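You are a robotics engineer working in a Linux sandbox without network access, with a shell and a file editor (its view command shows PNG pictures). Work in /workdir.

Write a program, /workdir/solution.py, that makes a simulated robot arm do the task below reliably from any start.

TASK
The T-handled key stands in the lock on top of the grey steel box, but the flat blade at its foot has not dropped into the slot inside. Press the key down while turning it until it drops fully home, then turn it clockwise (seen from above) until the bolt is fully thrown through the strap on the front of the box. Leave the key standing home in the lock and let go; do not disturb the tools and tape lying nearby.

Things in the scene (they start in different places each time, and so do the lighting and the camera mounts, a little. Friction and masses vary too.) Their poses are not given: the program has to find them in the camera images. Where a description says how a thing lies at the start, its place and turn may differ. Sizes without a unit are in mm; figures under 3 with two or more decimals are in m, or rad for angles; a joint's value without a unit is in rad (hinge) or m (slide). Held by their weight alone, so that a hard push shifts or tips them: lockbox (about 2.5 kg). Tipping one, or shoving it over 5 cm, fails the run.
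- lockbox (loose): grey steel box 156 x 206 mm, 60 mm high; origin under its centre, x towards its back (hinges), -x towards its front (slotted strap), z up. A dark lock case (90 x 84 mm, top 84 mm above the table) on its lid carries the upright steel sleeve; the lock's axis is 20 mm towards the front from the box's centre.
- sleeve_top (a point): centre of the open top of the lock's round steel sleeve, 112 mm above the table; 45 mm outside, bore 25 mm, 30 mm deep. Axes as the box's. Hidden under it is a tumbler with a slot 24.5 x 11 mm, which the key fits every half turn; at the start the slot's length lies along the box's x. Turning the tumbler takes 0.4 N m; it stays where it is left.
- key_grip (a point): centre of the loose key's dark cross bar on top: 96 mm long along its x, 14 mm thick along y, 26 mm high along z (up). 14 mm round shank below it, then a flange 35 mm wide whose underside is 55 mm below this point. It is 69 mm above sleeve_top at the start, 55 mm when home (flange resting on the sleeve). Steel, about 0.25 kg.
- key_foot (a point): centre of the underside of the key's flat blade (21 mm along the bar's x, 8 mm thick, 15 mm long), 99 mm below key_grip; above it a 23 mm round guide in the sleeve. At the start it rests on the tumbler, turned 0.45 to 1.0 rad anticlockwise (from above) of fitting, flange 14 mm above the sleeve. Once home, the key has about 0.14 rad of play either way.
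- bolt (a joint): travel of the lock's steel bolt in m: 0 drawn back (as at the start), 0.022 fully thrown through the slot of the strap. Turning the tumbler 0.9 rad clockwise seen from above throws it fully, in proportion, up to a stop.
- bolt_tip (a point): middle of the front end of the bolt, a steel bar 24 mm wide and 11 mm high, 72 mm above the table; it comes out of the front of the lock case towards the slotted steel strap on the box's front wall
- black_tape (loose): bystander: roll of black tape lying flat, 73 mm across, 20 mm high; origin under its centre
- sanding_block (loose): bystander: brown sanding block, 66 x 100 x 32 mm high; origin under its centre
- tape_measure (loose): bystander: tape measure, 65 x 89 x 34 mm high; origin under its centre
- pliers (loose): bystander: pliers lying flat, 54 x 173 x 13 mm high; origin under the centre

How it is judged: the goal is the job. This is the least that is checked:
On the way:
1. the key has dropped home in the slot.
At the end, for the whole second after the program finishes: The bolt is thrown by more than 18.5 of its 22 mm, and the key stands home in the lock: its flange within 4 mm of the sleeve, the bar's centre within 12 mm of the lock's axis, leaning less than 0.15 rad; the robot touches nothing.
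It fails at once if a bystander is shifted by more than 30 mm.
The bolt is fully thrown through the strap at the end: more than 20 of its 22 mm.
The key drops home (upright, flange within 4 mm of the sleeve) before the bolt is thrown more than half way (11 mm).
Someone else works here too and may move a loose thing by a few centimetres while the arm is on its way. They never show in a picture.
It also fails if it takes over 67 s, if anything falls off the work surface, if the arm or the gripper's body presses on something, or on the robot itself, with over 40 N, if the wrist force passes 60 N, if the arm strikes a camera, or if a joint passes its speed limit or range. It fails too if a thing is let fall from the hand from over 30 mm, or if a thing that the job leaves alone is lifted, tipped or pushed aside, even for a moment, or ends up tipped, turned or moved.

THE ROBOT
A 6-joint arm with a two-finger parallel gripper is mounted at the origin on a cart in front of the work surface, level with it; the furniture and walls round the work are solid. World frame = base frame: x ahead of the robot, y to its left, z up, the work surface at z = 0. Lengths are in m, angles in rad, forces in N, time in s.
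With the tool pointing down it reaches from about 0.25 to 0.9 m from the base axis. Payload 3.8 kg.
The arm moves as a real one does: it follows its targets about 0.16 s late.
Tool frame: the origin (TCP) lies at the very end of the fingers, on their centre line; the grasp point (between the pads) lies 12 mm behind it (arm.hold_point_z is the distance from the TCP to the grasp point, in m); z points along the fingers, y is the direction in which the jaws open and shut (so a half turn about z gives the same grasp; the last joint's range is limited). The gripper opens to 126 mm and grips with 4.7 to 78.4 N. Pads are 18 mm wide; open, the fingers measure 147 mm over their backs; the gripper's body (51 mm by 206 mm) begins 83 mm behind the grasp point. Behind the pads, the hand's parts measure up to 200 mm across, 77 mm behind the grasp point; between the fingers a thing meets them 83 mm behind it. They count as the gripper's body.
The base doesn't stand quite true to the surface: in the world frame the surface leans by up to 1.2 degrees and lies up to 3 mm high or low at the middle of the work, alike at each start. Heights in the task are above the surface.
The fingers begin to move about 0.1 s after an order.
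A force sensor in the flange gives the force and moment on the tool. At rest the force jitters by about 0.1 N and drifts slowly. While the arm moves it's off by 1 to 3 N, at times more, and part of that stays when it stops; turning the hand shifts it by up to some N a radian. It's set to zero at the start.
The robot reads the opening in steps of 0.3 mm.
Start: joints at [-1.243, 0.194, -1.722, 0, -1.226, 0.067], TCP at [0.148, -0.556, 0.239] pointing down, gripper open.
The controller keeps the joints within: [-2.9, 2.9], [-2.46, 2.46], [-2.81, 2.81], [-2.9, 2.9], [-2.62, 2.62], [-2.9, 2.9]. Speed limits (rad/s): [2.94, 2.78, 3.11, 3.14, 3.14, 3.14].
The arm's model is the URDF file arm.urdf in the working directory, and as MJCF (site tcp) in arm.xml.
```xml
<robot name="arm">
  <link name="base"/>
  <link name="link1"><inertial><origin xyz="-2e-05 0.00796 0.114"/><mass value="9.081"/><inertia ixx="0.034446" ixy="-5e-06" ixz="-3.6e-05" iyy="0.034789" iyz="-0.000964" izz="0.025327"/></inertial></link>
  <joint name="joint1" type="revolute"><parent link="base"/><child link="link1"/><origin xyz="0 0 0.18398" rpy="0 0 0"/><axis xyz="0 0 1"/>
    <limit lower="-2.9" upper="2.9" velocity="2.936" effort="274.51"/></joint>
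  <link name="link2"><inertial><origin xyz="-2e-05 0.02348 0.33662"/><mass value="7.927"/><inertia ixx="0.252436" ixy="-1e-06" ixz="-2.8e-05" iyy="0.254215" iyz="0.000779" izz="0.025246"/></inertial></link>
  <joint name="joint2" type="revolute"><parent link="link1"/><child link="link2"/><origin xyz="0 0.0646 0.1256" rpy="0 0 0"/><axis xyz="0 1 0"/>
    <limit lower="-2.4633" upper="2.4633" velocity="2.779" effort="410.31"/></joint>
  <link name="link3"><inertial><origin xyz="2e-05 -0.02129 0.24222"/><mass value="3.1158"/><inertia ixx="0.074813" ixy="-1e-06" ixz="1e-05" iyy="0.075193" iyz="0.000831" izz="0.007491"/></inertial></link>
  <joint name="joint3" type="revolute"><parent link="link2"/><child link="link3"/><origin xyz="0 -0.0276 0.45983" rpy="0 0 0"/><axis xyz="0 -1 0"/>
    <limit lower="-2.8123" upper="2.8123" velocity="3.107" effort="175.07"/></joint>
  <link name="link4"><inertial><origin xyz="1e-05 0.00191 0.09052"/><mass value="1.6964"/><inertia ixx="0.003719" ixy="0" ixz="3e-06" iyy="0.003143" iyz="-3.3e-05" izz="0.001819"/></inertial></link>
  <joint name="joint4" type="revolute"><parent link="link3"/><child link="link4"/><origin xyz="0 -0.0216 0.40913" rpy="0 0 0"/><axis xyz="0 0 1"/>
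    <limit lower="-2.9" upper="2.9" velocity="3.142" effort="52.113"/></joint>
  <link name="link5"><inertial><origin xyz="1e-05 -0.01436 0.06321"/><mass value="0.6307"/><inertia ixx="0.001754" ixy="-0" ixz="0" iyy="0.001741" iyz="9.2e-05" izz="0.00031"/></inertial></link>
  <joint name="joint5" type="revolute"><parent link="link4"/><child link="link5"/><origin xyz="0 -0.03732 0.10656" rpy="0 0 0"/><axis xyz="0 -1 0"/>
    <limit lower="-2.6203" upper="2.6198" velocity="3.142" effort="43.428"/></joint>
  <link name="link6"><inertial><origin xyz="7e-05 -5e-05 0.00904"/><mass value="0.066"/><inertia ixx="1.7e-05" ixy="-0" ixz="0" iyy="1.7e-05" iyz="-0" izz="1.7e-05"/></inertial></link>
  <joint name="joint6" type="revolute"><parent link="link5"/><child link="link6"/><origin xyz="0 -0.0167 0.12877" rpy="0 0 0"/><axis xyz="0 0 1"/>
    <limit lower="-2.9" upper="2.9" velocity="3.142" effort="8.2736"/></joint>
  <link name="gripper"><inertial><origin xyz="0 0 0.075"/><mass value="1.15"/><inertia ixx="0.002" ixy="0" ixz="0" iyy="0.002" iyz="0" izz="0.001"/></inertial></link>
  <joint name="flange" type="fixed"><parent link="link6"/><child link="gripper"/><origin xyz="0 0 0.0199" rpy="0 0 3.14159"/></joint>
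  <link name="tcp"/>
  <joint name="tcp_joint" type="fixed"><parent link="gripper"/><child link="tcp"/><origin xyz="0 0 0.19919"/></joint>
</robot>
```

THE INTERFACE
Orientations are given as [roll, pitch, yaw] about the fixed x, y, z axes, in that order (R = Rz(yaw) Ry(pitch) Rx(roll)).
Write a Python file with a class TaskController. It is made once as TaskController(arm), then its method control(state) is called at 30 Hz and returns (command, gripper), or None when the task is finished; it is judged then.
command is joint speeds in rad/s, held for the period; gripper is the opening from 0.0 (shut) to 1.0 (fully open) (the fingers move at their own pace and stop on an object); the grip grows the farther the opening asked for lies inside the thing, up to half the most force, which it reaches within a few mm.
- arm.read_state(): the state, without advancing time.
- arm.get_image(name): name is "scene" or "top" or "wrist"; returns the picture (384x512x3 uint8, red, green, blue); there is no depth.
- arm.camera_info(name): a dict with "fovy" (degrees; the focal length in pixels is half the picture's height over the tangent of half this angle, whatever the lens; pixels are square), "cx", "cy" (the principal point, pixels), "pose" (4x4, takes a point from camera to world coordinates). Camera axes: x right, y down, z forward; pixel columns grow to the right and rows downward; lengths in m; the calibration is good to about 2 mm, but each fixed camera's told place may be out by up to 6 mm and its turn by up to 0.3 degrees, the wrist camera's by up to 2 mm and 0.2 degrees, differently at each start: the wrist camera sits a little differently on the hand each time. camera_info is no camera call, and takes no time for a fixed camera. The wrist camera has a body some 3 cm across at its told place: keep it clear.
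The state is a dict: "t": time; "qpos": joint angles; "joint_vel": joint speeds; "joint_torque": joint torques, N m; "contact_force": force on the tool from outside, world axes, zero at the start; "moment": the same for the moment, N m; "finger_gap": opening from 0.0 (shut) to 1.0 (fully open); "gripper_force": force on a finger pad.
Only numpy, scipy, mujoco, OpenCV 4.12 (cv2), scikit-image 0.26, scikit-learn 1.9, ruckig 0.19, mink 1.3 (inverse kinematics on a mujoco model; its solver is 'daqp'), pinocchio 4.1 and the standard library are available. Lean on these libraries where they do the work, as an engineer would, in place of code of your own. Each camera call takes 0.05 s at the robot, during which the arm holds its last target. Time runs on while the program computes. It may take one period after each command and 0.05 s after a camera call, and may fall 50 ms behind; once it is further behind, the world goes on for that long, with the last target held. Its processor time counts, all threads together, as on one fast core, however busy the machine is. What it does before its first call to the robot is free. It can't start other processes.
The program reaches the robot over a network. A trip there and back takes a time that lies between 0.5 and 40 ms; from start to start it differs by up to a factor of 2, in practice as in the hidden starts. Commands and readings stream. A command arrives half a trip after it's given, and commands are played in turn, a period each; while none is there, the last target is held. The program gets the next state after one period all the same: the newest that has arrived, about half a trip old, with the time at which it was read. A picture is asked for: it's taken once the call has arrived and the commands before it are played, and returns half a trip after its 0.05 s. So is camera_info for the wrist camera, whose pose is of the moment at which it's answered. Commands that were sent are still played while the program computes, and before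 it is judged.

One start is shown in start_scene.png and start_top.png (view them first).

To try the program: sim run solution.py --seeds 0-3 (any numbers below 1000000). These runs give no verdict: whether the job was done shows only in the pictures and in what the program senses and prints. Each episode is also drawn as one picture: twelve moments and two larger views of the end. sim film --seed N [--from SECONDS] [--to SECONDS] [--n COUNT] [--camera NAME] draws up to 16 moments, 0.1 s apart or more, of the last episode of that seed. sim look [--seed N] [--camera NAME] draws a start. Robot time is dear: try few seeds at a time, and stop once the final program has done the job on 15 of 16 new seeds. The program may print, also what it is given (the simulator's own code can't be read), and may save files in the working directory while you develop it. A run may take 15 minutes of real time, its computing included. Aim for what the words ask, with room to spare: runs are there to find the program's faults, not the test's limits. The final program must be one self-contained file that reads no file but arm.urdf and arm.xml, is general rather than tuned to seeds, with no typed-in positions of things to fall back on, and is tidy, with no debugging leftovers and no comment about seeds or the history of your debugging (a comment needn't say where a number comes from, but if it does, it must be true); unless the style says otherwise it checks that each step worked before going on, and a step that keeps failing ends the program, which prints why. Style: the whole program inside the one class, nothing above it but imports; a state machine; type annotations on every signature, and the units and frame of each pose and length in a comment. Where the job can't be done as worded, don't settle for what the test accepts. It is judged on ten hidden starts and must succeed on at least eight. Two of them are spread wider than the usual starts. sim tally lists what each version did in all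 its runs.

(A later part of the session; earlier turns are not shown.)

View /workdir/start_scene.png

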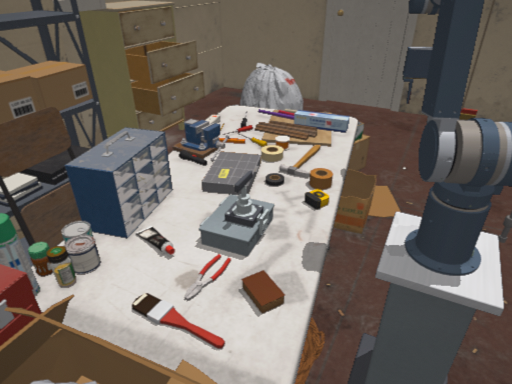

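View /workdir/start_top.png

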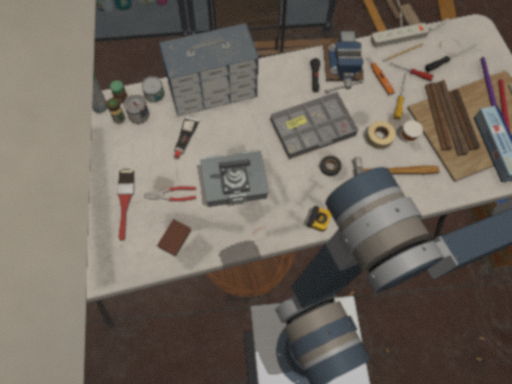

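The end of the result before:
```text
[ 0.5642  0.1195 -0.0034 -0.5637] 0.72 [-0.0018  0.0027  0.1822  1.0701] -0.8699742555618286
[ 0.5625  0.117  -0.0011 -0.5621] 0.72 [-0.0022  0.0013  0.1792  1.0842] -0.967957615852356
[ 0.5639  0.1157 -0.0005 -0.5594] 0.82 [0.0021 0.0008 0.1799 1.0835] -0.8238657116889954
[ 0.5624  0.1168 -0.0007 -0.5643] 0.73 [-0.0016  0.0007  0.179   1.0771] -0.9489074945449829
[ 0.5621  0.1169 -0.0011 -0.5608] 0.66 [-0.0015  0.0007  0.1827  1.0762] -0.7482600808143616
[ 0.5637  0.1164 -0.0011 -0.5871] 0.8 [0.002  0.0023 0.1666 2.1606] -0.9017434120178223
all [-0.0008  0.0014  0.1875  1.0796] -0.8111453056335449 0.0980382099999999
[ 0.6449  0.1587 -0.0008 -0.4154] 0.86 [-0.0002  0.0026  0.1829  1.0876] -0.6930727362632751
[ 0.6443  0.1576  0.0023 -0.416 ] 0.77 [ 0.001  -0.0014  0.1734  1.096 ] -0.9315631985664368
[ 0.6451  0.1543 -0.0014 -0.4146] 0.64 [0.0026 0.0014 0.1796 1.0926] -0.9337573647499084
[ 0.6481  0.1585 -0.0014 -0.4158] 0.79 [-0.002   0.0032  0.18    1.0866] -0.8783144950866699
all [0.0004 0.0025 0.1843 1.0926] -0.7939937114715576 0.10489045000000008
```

```bash
cd /workdir; cp solution.py keep.py; for sec in "[(0.7*y,0.3*y-z),(y, y-z), (y, z - y), (0.7 * y, z - 0.3 * y),(0,z),(0,-z)]" "[(y-.003,-z),(y,.003-z),(y,z-.003),(y-.003,z)]" "[(y,-z),(y,z)]"; do sed "s/section = .*/section = $sec/" keep.py > solution.py; echo $sec; python t4.py | cut -c40- ; python t4.py | grep all; done; cp keep.py solution.py
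```

```text
[(0.7*y,0.3*y-z),(y, y-z), (y, z - y), (0.7 arm.urdf arm.xml data dbg.py dbg_tail.py keep.py m.png pics pl.py plot.py probe0.py probe1.py solution.py start_scene.png start_top.png t0.py t1.py t2.py t3.py t4.py z.png y, z - 0.3 arm.urdf arm.xml data dbg.py dbg_tail.py keep.py m.png pics pl.py plot.py probe0.py probe1.py solution.py start_scene.png start_top.png t0.py t1.py t2.py t3.py t4.py z.png y),(0,z),(0,-z)]
[-0.0011  0.0015  0.1851  1.0726] -0.8266296982765198
[-0.001   0.0024  0.1821  1.0834] -0.9636784195899963
[-0.0021  0.0059  0.1965  1.08  ] -0.6661428213119507
[-0.0015  0.0009  0.1788  1.0759] -0.9527380466461182
[-0.0015  0.001   0.1767  1.0742] -0.7215754985809326
0.0006 0.0025 0.1689 2.1622] -0.8635144233703613
0.7787643074989319 0.1028994299999999
[-0.0001  0.0025  0.1835  1.0876] -0.675915002822876
[ 0.0006 -0.0004  0.1755  1.1044] -0.9210411310195923
[0.0003 0.0024 0.1826 1.1008] -0.7633848786354065
[-0.0011  0.0024  0.1816  1.0864] -0.7664737105369568
10409259796143 0.11138574000000023
all [-0.0008  0.0017  0.1857  1.0807] -0.7787643074989319 0.10472461999999982
all [0.0001 0.0024 0.1831 1.0983] -0.7610409259796143 0.10085833900000019
[(y-.003,-z),(y,.003-z),(y,z-.003),(y-.003,z)]
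[-0.0016  0.0024  0.1796  1.0727] -0.8707301616668701
[-0.0027  0.0008  0.1734  1.0834] -0.9704493880271912
[0.002  0.0009 0.1766 1.0829] -0.8334059119224548
[-0.0017  0.0005  0.1756  1.0768] -0.9528355002403259
[-0.0017  0.0004  0.1781  1.0775] -0.7591981291770935
0.0017 0.0021 0.1642 2.1638] -0.9017876982688904
0.832528829574585 0.0891076700000002
[-0.0002  0.0025  0.1801  1.0875] -0.6970613598823547
[ 0.0009 -0.0016  0.1694  1.0961] -0.9315071702003479
[0.0023 0.0015 0.1769 1.0928] -0.9330370426177979
[-0.0018  0.0032  0.1766  1.0865] -0.8814415335655212
92949485778809 0.09749803000000012
all [-0.0004  0.002   0.1832  1.0803] -0.832528829574585 0.08923974000000001
all [0.0003 0.0024 0.1812 1.0926] -0.7992949485778809 0.09773085000000004
[(y,-z),(y,z)]
[-0.0015  0.003   0.1763  1.0731] -0.8589819073677063
[-0.0029  0.0006  0.1715  1.0818] -0.9694315791130066
[0.0026 0.0005 0.1728 1.0847] -0.7836443781852722
[-0.002   0.0001  0.1719  1.078 ] -0.9486634731292725
[0.0003 0.0044 0.1693 1.0804] -0.6495590806007385
0.002  0.0019 0.1618 2.1666] -0.8489840030670166
0.7626150250434875 0.0836884200000001
[-0.0004  0.0023  0.1772  1.087 ] -0.7047721743583679
[ 0.0008 -0.0021  0.1671  1.0911] -0.9045971035957336
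[ 0.0106 -0.0089  0.1493  1.1008] -0.8333121538162231
[-0.0019  0.0035  0.1738  1.0871] -0.8308539390563965
81187343597412 0.08905881000000004
all [-0.0003  0.002   0.1824  1.0797] -0.7626150250434875 0.0835590289999999
all [0.0004 0.0023 0.1783 1.0934] -0.6481187343597412 0.08863938999999998
```

```bash
cd /workdir; python - <<'E'
s=open('solution.py').read()
def rep(a,b):
    global s
    assert s.count(a)==1,a
    s=s.replace(a,b)
def between(a,b,body):
    global s
    i=s.index(a);j=s.index(b,i)
    s=s[:i]+body+s[j:]
rep("section = [(y, -z), (y, z - y), (0.7 * y, z - 0.3 * y)]  # the top is rounded",
    "bevel = self.BAR_BEVEL\n        section = [(y - bevel, -z), (y, bevel - z), (y, z - bevel), (y - bevel, z)]")
rep("        self.fun = fit.fun\n","")
rep("""        self.share = np.sum(np.abs(miss(lock)) < 1.2) / len(self.edges)
        return lock if self.share >=""","""        share = np.sum(np.abs(miss(lock)) < 1.2) / len(self.edges)
        return lock if share >=""")
rep("# see that the bolt is out","# check that the key is home and the lock fully turned")
between("    DT = 1 / 30","    def control(",'''    DT = 1 / 30        # s
    TIME_LIMIT = 63.0  # s, after which the program lets go and gives up
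    LOOK_TIME = 6.0    # s that must be left to begin a state in which the hand is empty
    MAX_TRIES = 3

    # Lockbox and key: m, lock frame.
    LID_X, LID_Y, LID_Z = (-0.058, 0.098), 0.103, 0.060
    CASE_X, CASE_Y, CASE_Z = 0.045, 0.042, 0.084
    PLATE_FLAT, PLATE_Z = 0.034, 0.087  # bright octagon round the sleeve: axis to flat, height
    SCREW_X, SCREW_Y, SCREW_R, SCREW_Z = 0.036, 0.034, 0.0045, 0.085
    BAR_HALF, BAR_BEVEL = (0.048, 0.007, 0.013), 0.003
    BAR_Z = 0.181  # bar's centre before the key has dropped
    DROP = 0.014
    # Key angles: rad, clockwise from the lock frame's x, along which the slot starts.
    PLAY = 0.14
    STOP_ANGLE = 0.9 + PLAY

    # Vision.
    REACH_CENTRE, REACH_HALF = (0.58, 0.0), (0.32, 0.60)  # area searched for the box: m, world x, y
    MIN_EDGE_SHARE = 0.4    # share of the model's edge points that a wrist picture must confirm
    MIN_BAR_CONTRAST = 0.3  # of 1
    MAX_SIGHT_ERROR = 0.007  # m
    MOVED = 0.004           # m of disagreement between views that means the box was moved

    # Motion.
    LOOK_Z = 0.27                    # TCP above the table when looking, m
    SURVEY_WRIST = (2.0, 0.0, -2.0)  # last joint at each survey view, rad
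    WRIST_LIMIT = 2.8                # rad
    GRIP_DEPTH = 0.003               # grasp point below the bar's centre, m
    JAW_TRAVEL = 0.126               # m

    # Contact.
    SEARCH_PRESS = 9.0  # N
    HOLD_PRESS = 16.0   # N; also keeps the box from turning on the table
    MAX_FORCE = 35.0    # N
    SIDE_SLACK = 2.0    # N of sideways force put down to sensor error
    YIELD = 1.5e-4      # m/s per N
    FOLLOW_SPEED = 0.003  # m/s more when nothing bears under the key
    TURN_RATE, CREEP_RATE = 0.35, 0.08  # rad/s
    CATCH_TORQUE = 0.2  # N m that means the blade is driving the tumbler
    RUN_TORQUE = 0.5    # N m expected of tumbler and flange, until measured
    STOP_TORQUE = 0.12  # N m above the running torque
    MAX_TORQUE = 0.9    # N m

    def __init__(self, arm: Any) -> None:
        self.model = mujoco.MjModel.from_xml_path("arm.xml")
        self.config = mink.Configuration(self.model)
        self.task = mink.FrameTask("tcp", "site", position_cost=1.0, orientation_cost=1.0)
        self.edges, self.normals, self.on_lid = self._edge_model()
        self.arm = arm
        self.reading: dict[str, Any] = {}
        self.history: list[tuple[float, np.ndarray]] = []  # hand yaw and raw wrench, each period
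        self.bias = np.zeros((3, 4))    # wrench offset = [1, cos yaw, sin yaw] @ bias
        self.q = np.zeros(6)            # commanded joint angles, rad
        self.hand = np.zeros(4)         # commanded hand pose
        self.jaws = 1.0                 # commanded opening, 0..1
        self.lock = np.zeros(4)         # lock pose
        self.bar = np.zeros(4)          # bar's [x, y, z, yaw] as last seen: m, rad, lock frame
        self.sight_error = np.zeros(2)  # wrist camera's error in x, y: m, turning with the hand
        self.home = False
        self.rest_z = 0.0               # TCP's z with the blade resting on the tumbler: m, world
        self.stop_yaw = 0.0             # hand's yaw at the end of the throw: rad, world
        self.state = self.State.LOCATE
        self.after_release = self.State.INSPECT
        self.failures: Counter[TaskController.State] = Counter()
        self.machine = self._run()

''')
between("        self.state = S.LOCATE\n","    def _say(",'''        while self.state in handlers:
            empty_handed = self.state in (S.LOCATE, S.SURVEY, S.APPROACH, S.INSPECT)
            if empty_handed and self.reading["t"] > self.TIME_LIMIT - self.LOOK_TIME:
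                self._say("giving up: out of time")
                self.state = S.FAILED
            else:
                self.state = yield from handlers[self.state]()
        self._say("finished")

''')
between("    def _survey(","    def _approach(",'''    def _survey(self) -> Action:
        problem = yield from self._look_round()
        if problem:
            # A box that has only shifted is still in sight; after that, search afresh.
            first = not self.failures[self.state]
            return self._retry(problem, self.State.SURVEY if first else self.State.LOCATE)
        self._say(f"lock at {self.lock.round(4)}, bar at {self.bar.round(4)} in the lock frame")
        return self.State.APPROACH

''')
between("    def _approach(","    def _grip(",'''    def _approach(self) -> Action:
        # Of the two equal grasps, take the one that leaves the last joint the longer clockwise run.
        wrist = (self._azimuth() - self.lock[3] - self.bar[3] + self.WRIST_LIMIT) % np.pi - self.WRIST_LIMIT
        yaw = self._azimuth() - wrist
        grasp_z = self.BAR_Z - self.DROP * self.home - self.GRIP_DEPTH - self.arm.hold_point_z
        for height, pace in ((self.LOOK_Z, 1.0), (grasp_z, 0.25)):
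            yield from self._move(self._above_lock(height, yaw), pace)
            lock = self._find_lock(self._view("wrist"))
            if lock is None:
                return self._regrip("lost sight of the box")
            lock[:2] -= self._rotation(yaw)[:2, :2] @ self.sight_error
            shift = np.linalg.norm(lock[:2] - self.lock[:2])
            if shift > self.MOVED or abs(np.sin(lock[3] - self.lock[3])) > 0.05:
                self.lock = lock
                return self._regrip(f"the box has moved by {shift * 1e3:.0f} mm")
        self._say(f"last look agrees to {shift * 1e3:.1f} mm")
        self.bias[0] += self._wrench(5)
        return self.State.GRIP

''')
between("    def _search(","    def _release(",'''    def _search(self) -> Action:
        """Turns only while the blade bears on the tumbler, so that it can't run past the slot."""
        self.rest_z = self._measured_hand()[2]
        start = self.hand[3]
        while self.rest_z - self._measured_hand()[2] < 0.004 and self._wrench()[3] < self.CATCH_TORQUE:
            trouble = self._trouble()
            if trouble or start - self.hand[3] > np.pi + 2 * self.PLAY:
                return self._regrip(trouble or "no slot in half a turn")
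            bearing = self._wrench()[2] > self.SEARCH_PRESS / 2
            yield self._comply(self._press_speed(self.SEARCH_PRESS), self.TURN_RATE if bearing else 0.0)
        self._say(f"blade entered the slot after {start - self.hand[3]:.2f} rad")
        return self.State.SEAT

    def _seat(self) -> Action:
        steady = 0  # periods for which the key has borne the press
        for _ in range(round(8.0 / self.DT)):
            trouble = self._trouble()
            if trouble:
                return self._regrip(trouble)
            *_, force, torque = self._wrench()
            depth = self.rest_z - self._measured_hand()[2]
            steady = steady + 1 if force > self.HOLD_PRESS / 2 else 0
            if steady >= 8 and abs(depth - self.DROP) < 0.003:
                self.home = True
                self._say(f"key home, {depth * 1e3:.1f} mm down")
                return self.State.THROW
            if depth > self.DROP + 0.005:
                break
            binding = torque > self.CATCH_TORQUE / 2
            yield self._comply(self._press_speed(self.HOLD_PRESS), -self.CREEP_RATE if binding else 0.0)
        return self._regrip(f"the key went down {depth * 1e3:.1f} mm")

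    def _throw(self) -> Action:
        """Creeps up to the stop and halts on a small rise in torque: the box turns easily."""
        running = deque([self.RUN_TORQUE], maxlen=30)  # N m
        while True:
            self.stop_yaw = self._measured_hand()[3]
            angle, torque = self._key_angle(self.stop_yaw), self._wrench()[3]
            near = angle > self.STOP_ANGLE - 0.06
            if not near and torque > self.CATCH_TORQUE:
                running.append(torque)
            stopped = near and torque > np.median(running) + self.STOP_TORQUE
            if stopped or torque > self.MAX_TORQUE or angle > self.STOP_ANGLE + 0.2:
                break
            trouble = self._trouble()
            if trouble:
                return self._regrip(trouble)
            rate = self.CREEP_RATE if angle > self.STOP_ANGLE - 0.1 else self.TURN_RATE
            yield self._comply(self._press_speed(self.HOLD_PRESS), rate)
        self._say(f"{'stop felt' if stopped else 'no clear stop'} at {angle:.2f} rad, "
                  f"{torque:.2f} N m (running {np.median(running):.2f})")
        for _ in range(round(self.PLAY / self.TURN_RATE / self.DT)):  # unload within the play
            yield self._comply(0.0, -self.TURN_RATE)
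        return self._via_release(self.State.INSPECT)

''')
between("    def _inspect(","    # ------------------------------------------------------------------ motion",'''    def _inspect(self) -> Action:
        """The key's angle at the stop is taken against the box as it now lies, in case it turned."""
        before = self.lock
        problem = yield from self._look_round()
        if problem:
            return self._retry(problem, self.State.INSPECT)
        angle, off_axis = self._key_angle(self.stop_yaw), np.linalg.norm(self.bar[:2])
        self._say(f"key turned to {angle:.2f} rad, bar {self.bar[2] * 1e3:.0f} mm high and "
                  f"{off_axis * 1e3:.1f} mm off axis; box moved "
                  f"{np.linalg.norm(self.lock[:2] - before[:2]) * 1e3:.1f} mm, "
                  f"{np.sin(self.lock[3] - before[3]):.3f} rad")
        if not self.home or off_axis > 0.010:
            return self._retry("the key doesn't stand home", self.State.APPROACH)
        if angle < self.STOP_ANGLE:
            return self._retry("the bolt isn't fully thrown", self.State.APPROACH)
        return self.State.DONE

    def _look_round(self) -> Action:
        """Measures the lock and the key from three sides; returns what went wrong, if anything.
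        The camera's mounting error turns with the hand and the lock doesn't, which tells them
        apart. The same sweep maps the force sensor's offset, which also turns with the hand."""
        views, locks, yaws, moments = [], [], [], []
        for wrist in self.SURVEY_WRIST:
            yield from self._move(self._above_lock(self.LOOK_Z, self._azimuth() - wrist))
            view = self._view("wrist")
            lock = self._find_lock(view)
            if lock is None:
                return "the wrist camera doesn't see the box"
            self.lock = lock
            views.append(view)
            locks.append(lock)
            yaws.append(self.hand[3])
            moments.append(len(self.history))

        seen = np.array(locks)
        design = np.vstack([np.hstack([np.eye(2), self._rotation(yaw)[:2, :2]]) for yaw in yaws])
        solution = np.linalg.lstsq(design, seen[:, :2].ravel(), rcond=None)[0]
        misfit = np.abs(design @ solution - seen[:, :2].ravel()).max()
        if misfit > self.MOVED / 2 or np.linalg.norm(solution[2:]) > self.MAX_SIGHT_ERROR:
            return "the box moved between the views"
        self.lock = np.array([*solution[:2], seen[:, 2].mean(), seen[-1, 3]])
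        self.sight_error = solution[2:]

        bar = self._find_bar(views, locks)
        if bar is None:
            return "the wrist camera doesn't see the key"
        self.bar = bar
        could_fit = -2 * self.PLAY < self._key_angle(self.lock[3] + bar[3]) < self.STOP_ANGLE + 2 * self.PLAY
        self.home = bool(could_fit and bar[2] < self.BAR_Z - self.DROP / 2)

        sweep, wrenches = map(np.array, zip(*self.history[moments[0]:]))
        self.bias = np.linalg.lstsq(self._harmonics(sweep).T, wrenches, rcond=None)[0]
        return ""

''')
between("    def _bar_z(","    def _above_lock(",'''    def _key_angle(self, yaw: float) -> float:
        """Key angle (rad) of a bar at a world yaw, in the half turn centred on the throw."""
        lowest = (self.STOP_ANGLE - np.pi) / 2
        return float((self.lock[3] - yaw - lowest) % np.pi + lowest)

''')
between("    def _press_speed(","    # ------------------------------------------------------------------ vision",'''    def _press_speed(self, press: float) -> float:
        """Downward speed (m/s) that holds `press` N, and follows the key when it gives."""
        force = self._wrench()[2]
        return self.YIELD * (press - force) + self.FOLLOW_SPEED * np.clip(1.0 - 2 * force / press, 0.0, 1.0)

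''')
rep("Why turning must stop","Why work on the key must stop")
rep("if self.q[5] > self.WRIST_LIMIT:","if self.q[5] > self.WRIST_LIMIT + 0.02:")
s=s.replace("moments","marks")
open('solution.py','w').write(s)
E
cat solution.py dbg_tail.py > dbg.py; sim run dbg.py --seeds 3-6
```

```text
seed 3: ran (38.13 s, 3.42 s of it while the program computed)
  peaks (forces smoothed over 0.04 s; joint_speed as a share of its limit): {'wrist_N': 22.25, 'joint_speed': 0.63}
  printed:
      0.0 s LOCATE: box near [0.526 0.105 0.    0.288] in the top picture
      8.8 s SURVEY: lock at [5.255e-01 1.071e-01 3.000e-04 3.001e-01], bar at [1.1000e-03 1.5000e-03 1.8220e-01 1.5639e+00] in the lock frame
     12.5 s APPROACH: last look agrees to 0.3 mm
     13.8 s GRIP: holding the bar, jaws at 13.8 mm
     20.0 s SEARCH: blade entered the slot after 1.38 rad
     21.8 s SEAT: key home, 13.9 mm down
     27.2 s THROW: stop felt at 1.15 rad, 0.63 N m (running 0.50)
     36.3 s INSPECT: key turned to 1.15 rad, bar 168 mm high and 2.5 mm off axis; box moved 0.2 mm, 0.001 rad
     36.3 s DONE: finished
    saved 0.526_0.107
seed 4: ran (37.28 s, 3.43 s of it while the program computed)
  peaks (forces smoothed over 0.04 s; joint_speed as a share of its limit): {'wrist_N': 23.9, 'joint_speed': 0.63}
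  printed:
      0.0 s LOCATE: box near [ 0.493  0.168  0.    -0.342] in the top picture
      8.9 s SURVEY: lock at [ 0.5034  0.1673 -0.0014 -0.3026], bar at [1.0000e-04 2.5000e-03 1.8170e-01 1.2906e+00] in the lock frame
     13.1 s APPROACH: last look agrees to 0.5 mm
     14.4 s GRIP: holding the bar, jaws at 13.8 mm
     19.1 s SEARCH: blade entered the slot after 1.11 rad
     21.3 s SEAT: key home, 13.7 mm down
     26.7 s THROW: stop felt at 1.15 rad, 0.61 N m (running 0.49)
     35.5 s INSPECT: key turned to 1.15 rad, bar 168 mm high and 1.8 mm off axis; box moved 0.1 mm, -0.001 rad
     35.5 s DONE: finished
    saved 0.503_0.167
seed 5: ran (36.37 s, 3.39 s of it while the program computed)
  peaks (forces smoothed over 0.04 s; joint_speed as a share of its limit): {'wrist_N': 24.67, 'joint_speed': 0.63}
  printed:
      0.0 s LOCATE: box near [ 0.511  0.129  0.    -0.272] in the top picture
      8.8 s SURVEY: lock at [ 0.5166  0.1286 -0.001  -0.2914], bar at [3.0000e-04 2.5000e-03 1.8200e-01 1.0723e+00] in the lock frame
     13.0 s APPROACH: last look agrees to 0.2 mm
     14.3 s GRIP: holding the bar, jaws at 13.8 mm
     18.3 s SEARCH: blade entered the slot after 0.91 rad
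     20.4 s SEAT: key home, 13.7 mm down
     25.8 s THROW: stop felt at 1.15 rad, 0.64 N m (running 0.51)
     34.6 s INSPECT: key turned to 1.15 rad, bar 162 mm high and 2.6 mm off axis; box moved 0.0 mm, 0.000 rad
     34.6 s DONE: finished
    saved 0.517_0.129
seed 6: ran (39.53 s, 3.38 s of it while the program computed)
  peaks (forces smoothed over 0.04 s; joint_speed as a share of its limit): {'wrist_N': 20.36, 'joint_speed': 0.63}
  printed:
      0.0 s LOCATE: box near [ 0.442  0.219  0.    -0.132] in the top picture
      8.9 s SURVEY: lock at [ 0.4416  0.2198  0.0008 -0.0743], bar at [6.000e-04 2.600e-03 1.816e-01 1.540e+00] in the lock frame
     13.0 s APPROACH: last look agrees to 0.4 mm
     14.3 s GRIP: holding the bar, jaws at 13.8 mm
     20.2 s SEARCH: blade entered the slot after 1.32 rad
     23.4 s SEAT: key home, 13.8 mm down
     28.9 s THROW: stop felt at 1.15 rad, 0.62 N m (running 0.49)
     37.8 s INSPECT: key turned to 1.15 rad, bar 168 mm high and 1.8 mm off axis; box moved 0.3 mm, 0.001 rad
     37.8 s DONE: finished
    saved 0.442_0.220
seed 3 drawn, picture: /workdir/pics/film_8_3.png
seed 4 drawn, picture: /workdir/pics/film_8_4.png
seed 5 drawn, picture: /workdir/pics/film_8_5.png
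seed 6 drawn, picture: /workdir/pics/film_8_6.png
4 run
```

```bash
cd /workdir; cat > t5.py <<'E'
from t2 import *
import glob,os,sys
from plot import plot
fs=sorted(glob.glob('data/r_*'),key=os.path.getmtime)[-int(sys.argv[1]):]
rows=[];S=[]
for f in fs:
    p,l=pickle.load(open(f,'rb'));o=[];sh=[]
    for n,im,ci,st,h,lk,t in [p[3],p[-1]]:
        a.im,a.c=im,ci;v=c._view('w');c.lock=lk;L=c._find_lock(v)
        X,Y=np.meshgrid(np.arange(-.08,-.04,.0002),np.arange(-.04,.04,.0002),indexing='ij')
        uv=c._project(v,c._place(L,np.dstack([X,Y,X*0+.0775]))).astype('f4');w=cv2.remap(im,uv[...,0],uv[...,1],cv2.INTER_CUBIC);w[[45,155],::10]=(255,0,0);o.append(w)
    for n,im,ci,st,h,lk,t in p[1:]:
        a.im,a.c=im,ci;v=c._view('w');c.lock=lk;lo=.4
        for th in np.arange(.45,.9,.05):
            c.MIN_EDGE_SHARE=th
            if c._find_lock(v) is None:break
            lo=th
        c.MIN_EDGE_SHARE=.4;sh.append(round(float(lo),2))
    print(f,sh)
    rows.append(np.vstack(o))
cv2.imwrite('m.png',np.hstack(rows)[...,::-1])
E
python t5.py 4; cp m.png b.png; python pl.py 0.442_0.220
```

View /workdir/b.png

View /workdir/z.png

```text
data/r_0.517_0.129.pkl [0.75, 0.75, 0.8, 0.8, 0.7, 0.75, 0.7, 0.85]
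data/r_0.503_0.167.pkl [0.75, 0.8, 0.8, 0.85, 0.7, 0.75, 0.8, 0.8]
data/r_0.526_0.107.pkl [0.8, 0.65, 0.8, 0.8, 0.7, 0.7, 0.7, 0.8]
data/r_0.442_0.220.pkl [0.8, 0.75, 0.75, 0.8, 0.7, 0.8, 0.75, 0.85]
```

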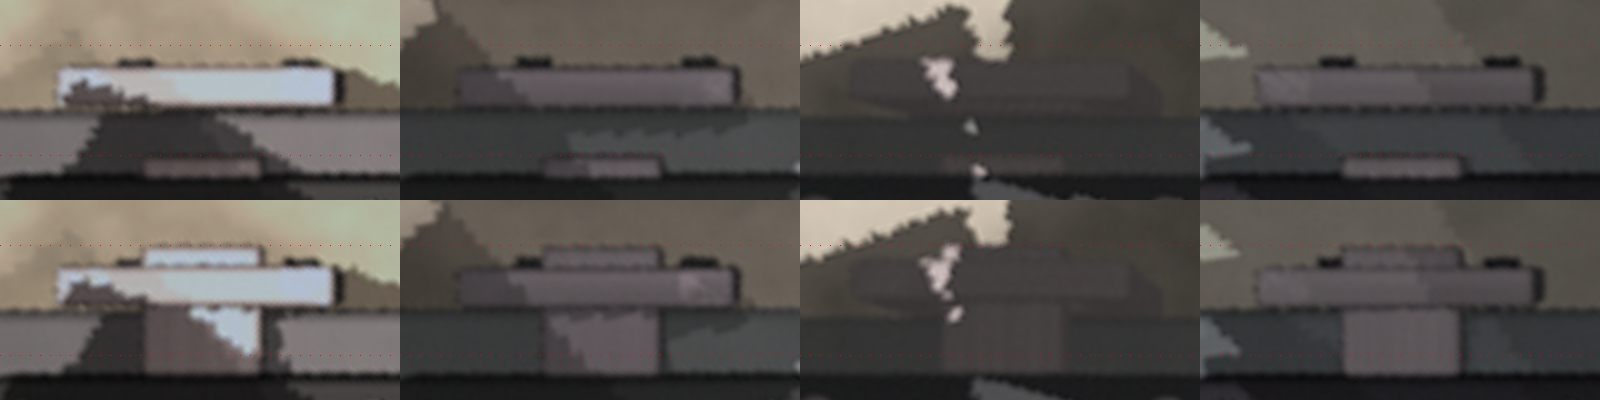

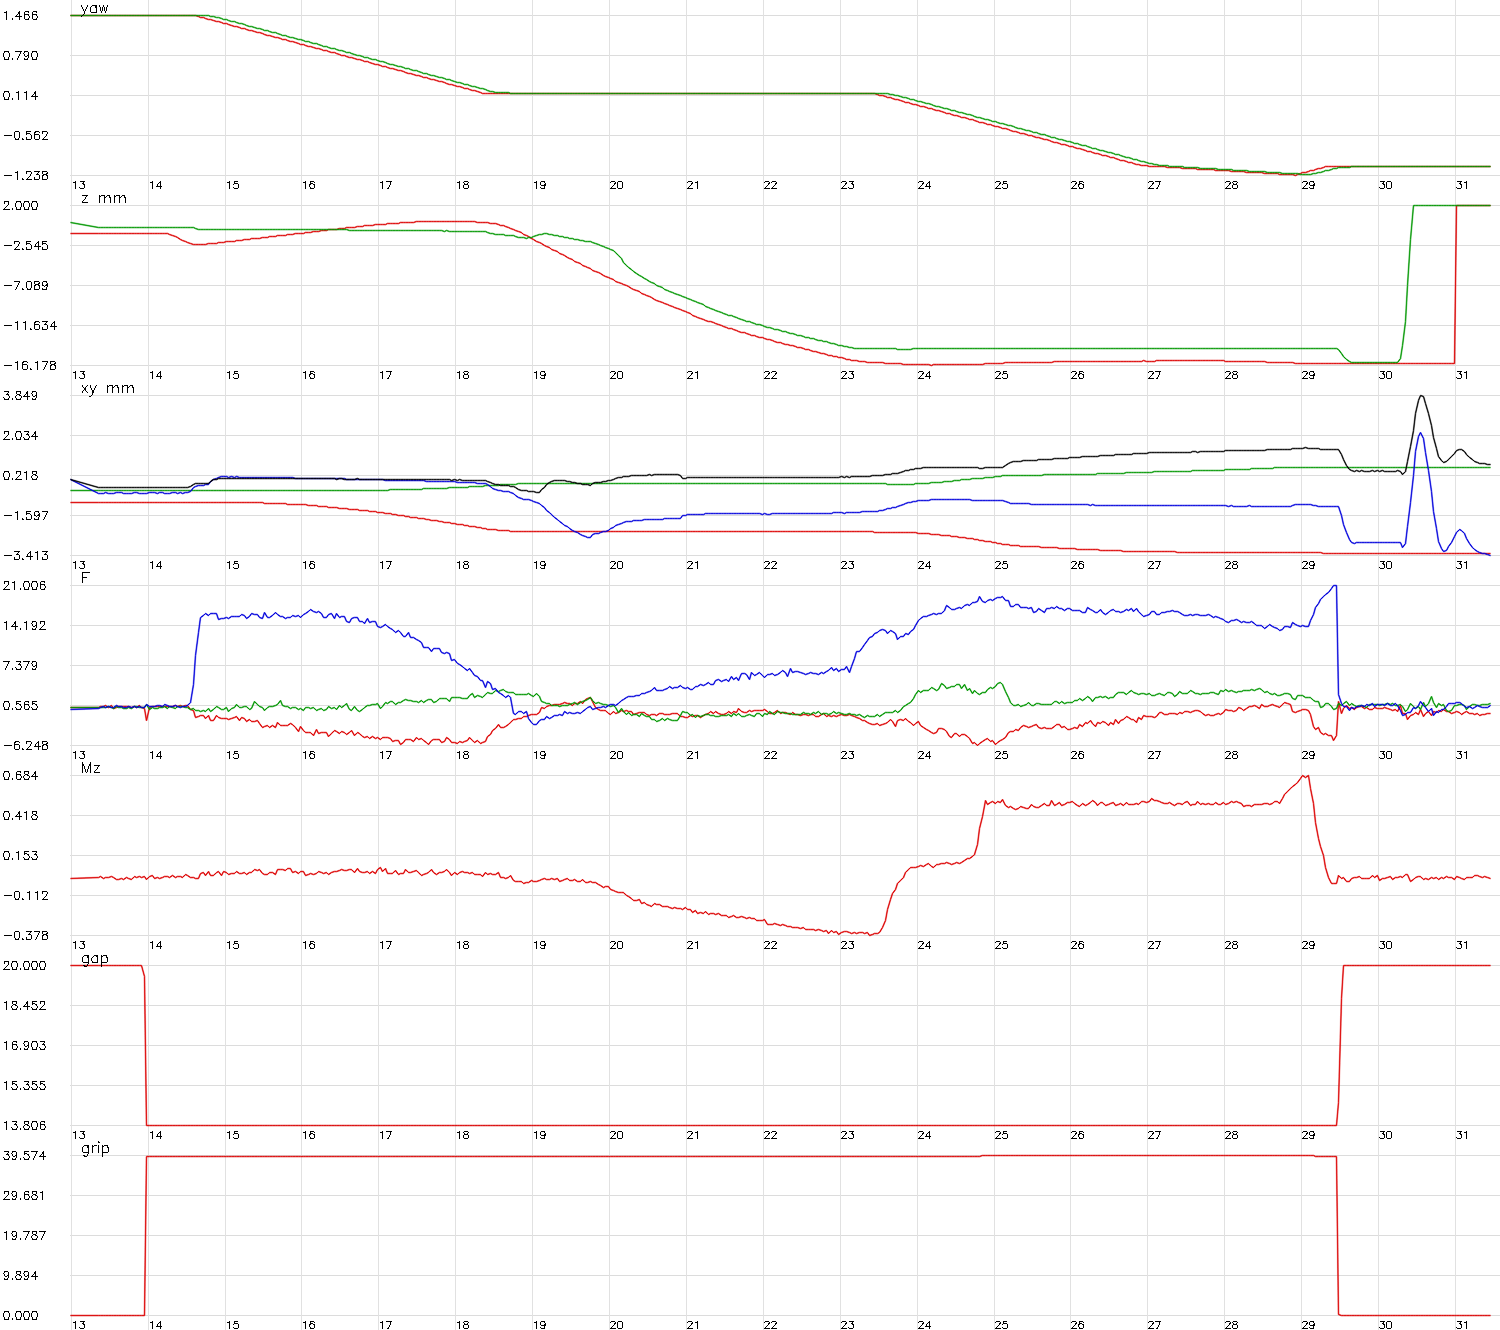

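```bash
cd /workdir; python - <<'E'
s=open('solution.py').read()
def rep(a,b):
    global s
    assert s.count(a)==1,a
    s=s.replace(a,b)
def between(a,b,body):
    global s
    i=s.index(a);j=s.index(b,i)
    s=s[:i]+body+s[j:]
rep("    STOP_ANGLE = 0.9 + PLAY\n","    STOP_ANGLE = 1.13  # of the hand at the bolt's stop: the throw, the play and the give in the grip\n    ANGLE_SLACK = 0.03  # short of the stop by this leaves the bolt 0.7 mm short\n")
rep("    REACH_CENTRE, REACH_HALF = (0.58, 0.0), (0.32, 0.60)  # area searched for the box: m, world x, y\n",
    "    AREA_CENTRE, AREA_HALF = (0.55, 0.0), (0.28, 0.55)  # searched for the box: m, world x, y\n")
rep("    LOOK_Z = 0.27 ","    REACH = (0.25, 0.85)             # from the base axis, m\n    LOOK_Z = 0.27 ")
rep("    CATCH_TORQUE =","    TWIST_YIELD = 0.3   # rad/s per N m\n    CATCH_TORQUE =")
rep("        self.home = False\n","        self.cameras = itertools.cycle((\"top\", \"scene\"))\n        self.home = False\n")
rep("import enum\n","import enum\nimport itertools\n")
between("    def _locate(","    def _approach(",'''    def _locate(self) -> Action:
        camera = next(self.cameras)
        lock = self._match(self._view(camera), self.AREA_CENTRE, self.AREA_HALF,
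                           0.003, np.arange(-np.pi, np.pi, 0.07))
        yield from self._wait(self.DT)
        if not self.REACH[0] < np.linalg.norm(lock[:2]) < self.REACH[1]:
            return self._retry(f"the {camera} camera shows no box within reach", self.State.LOCATE)
        self.lock = lock
        self._say(f"box near x {lock[0]:.3f}, y {lock[1]:.3f} m in the {camera} picture")
        return self.State.SURVEY

    def _survey(self) -> Action:
        problem = yield from self._look_round()
        if problem:
            return self._retry(problem, self.State.LOCATE if problem == self.NO_BOX else self.State.SURVEY)
        self._say(f"lock at x {self.lock[0]:.4f}, y {self.lock[1]:.4f} m, yaw {self.lock[3]:.2f} rad; bar "
                  f"{self.bar[2] * 1e3:.0f} mm high, {self.bar[3] % np.pi:.2f} rad anticlockwise of the box's x")
        return self.State.APPROACH

''')
rep('''                return "the wrist camera doesn't see the box"''','''                return self.NO_BOX''')
rep('''self._regrip("lost sight of the box")''','self._regrip(self.NO_BOX)')
rep("    MAX_TRIES = 3\n","    MAX_TRIES = 3\n    NO_BOX = \"the wrist camera doesn't see the box\"\n")
between("    def _seat(","    def _throw(",'''    def _seat(self) -> Action:
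        """Presses down, giving way to torque so that the blade doesn't rub on the slot's walls."""
        depths: deque[float] = deque([0.0], maxlen=8)  # m
        for _ in range(round(8.0 / self.DT)):
            trouble = self._trouble()
            if trouble:
                return self._regrip(trouble)
            *_, force, torque = self._wrench()
            depths.append(self.rest_z - self._measured_hand()[2])
            resting = force > self.HOLD_PRESS / 2 and np.ptp(depths) < 0.0002
            if resting and abs(depths[-1] - self.DROP) < 0.003:
                self.home = True
                self._say(f"key home, {depths[-1] * 1e3:.1f} mm down")
                return self.State.THROW
            if depths[-1] > self.DROP + 0.005:
                break
            yield self._comply(self._press_speed(self.HOLD_PRESS), -self.TWIST_YIELD * torque)
        return self._regrip(f"the key went down {depths[-1] * 1e3:.1f} mm")

''')
rep("near = angle > self.STOP_ANGLE - 0.06","near = angle > self.STOP_ANGLE - self.ANGLE_SLACK")
rep("angle > self.STOP_ANGLE + 0.2:","angle > self.STOP_ANGLE + 0.12:")
rep("angle > self.STOP_ANGLE - 0.1 else","angle > self.STOP_ANGLE - 0.15 else")
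rep("if angle < self.STOP_ANGLE:","if angle < self.STOP_ANGLE - self.ANGLE_SLACK:")
between("        guesses = [np.array([0.0, 0.0, height","        return bar if",'''        fits = []
        for height in (self.BAR_Z, self.BAR_Z - self.DROP):
            bar = min((np.array([0.0, 0.0, height, yaw]) for yaw in np.arange(0.0, np.pi, 0.05)),
                      key=lambda guess: cost(guess, 6.0))
            for step in (4.0, 1.5):
                simplex = bar + np.vstack([np.zeros(4), np.diag([0.002, 0.002, 0.003, 0.04])])
                fit = minimize(cost, bar, args=(step,), method="Nelder-Mead",
                               options={"initial_simplex": simplex, "maxfev": 120})
                bar = fit.x
            fits.append(fit)
        best = min(fits, key=lambda fit: fit.fun)
''')
rep("return bar if -fit.fun >","return best.x if -best.fun >")
rep("# share of the model's edge points that","# share of the model's edge points that")
open('solution.py','w').write(s)
E
for s in 10 11 12 13 14 15 16 17; do sim look --seed $s --camera top; done | sed 's/picture: //' > tops.txt
for s in 10 11 12 13; do sim look --seed $s --camera scene; done | sed 's/picture: //' > scenes.txt
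cat > t6.py <<'E'
from t2 import *
import glob
best=[None];mt=cv2.matchTemplate
def m2(*x):
    r=mt(*x);best[0]=r if best[0] is None else np.maximum(best[0],r);return r
def test(n,im,ci):
    a.im,a.c=im,ci;v=c._view(n);best[0]=None;cv2.matchTemplate=m2
    l=c._match(v,c.AREA_CENTRE,c.AREA_HALF,.003,np.arange(-np.pi,np.pi,.07));cv2.matchTemplate=mt
    b=best[0];i,j=np.unravel_index(b.argmax(),b.shape);m=b.max();b[max(0,i-25):i+25,max(0,j-25):j+25]=0
    print(n,l,round(m),round(b.max()));return cv2.resize(draw(im.copy(),v,l),None,fx=.5,fy=.5,interpolation=cv2.INTER_AREA)
o=[test(n,cv2.imread(f.strip())[...,::-1],d[n][1]) for n in('top','scene') for f in open(n+'s.txt')]
cv2.imwrite('m.png',np.vstack([np.hstack(o[i:i+4]) for i in(0,4,8)])[...,::-1])
for f in glob.glob('data/r_*'):
    p,l=pickle.load(open(f,'rb'));test('top',*p[0][1:3])
    for S in (p[1:4],p[-3:]):
        V=[];L=[]
        for n,im,ci,st,h,lk,t in S:
            a.im,a.c=im,ci;V.append(c._view('w'));c.lock=lk;L.append(c._find_lock(V[-1]))
        print('   ',c._find_bar(V,L))
E
python t6.py
```

View /workdir/m.png

```text
top [ 0.523   0.084   0.     -0.4816] 112 59
top [0.526  0.18   0.     0.2884] 109 60
top [ 0.43    0.18    0.     -0.4816] 107 66
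top [ 0.436   0.15    0.     -0.3416] 112 57
top [0.553  0.189  0.     0.4984] 116 63
top [ 0.514   0.162   0.     -0.2016] 110 63
top [0.472  0.051  0.     0.0784] 114 66
top [0.517  0.117  0.     0.4984] 99 62
scene [ 0.559   0.081   0.     -0.4816] 67 54
scene [0.586  0.201  0.     0.2884] 96 64
scene [ 0.487   0.216   0.     -0.4116] 101 61
scene [ 0.469   0.195   0.     -0.2716] 94 58
top [ 0.493   0.168   0.     -0.3416] 116 68
    [0.0001 0.0025 0.1817 1.2906]
    [0.0004 0.0018 0.1678 2.1171]
top [0.526  0.105  0.     0.2884] 132 63
    [0.0011 0.0015 0.1822 1.5637]
    [0.002  0.0014 0.1679 2.128 ]
top [ 0.442   0.219   0.     -0.1316] 100 57
    [0.0006 0.0026 0.1816 1.54  ]
    [0.0009 0.0016 0.1676 2.1307]
top [ 0.511   0.129   0.     -0.2716] 127 68
    [0.0003 0.0025 0.182  1.0722]
    [0.0003 0.0015 0.167  2.1093]
top [ 0.568   0.12    0.     -0.5516] 102 64
    [-0.0004  0.002   0.1833  1.0802]
    [-0.0018  0.0004  0.1769  1.0762]
```

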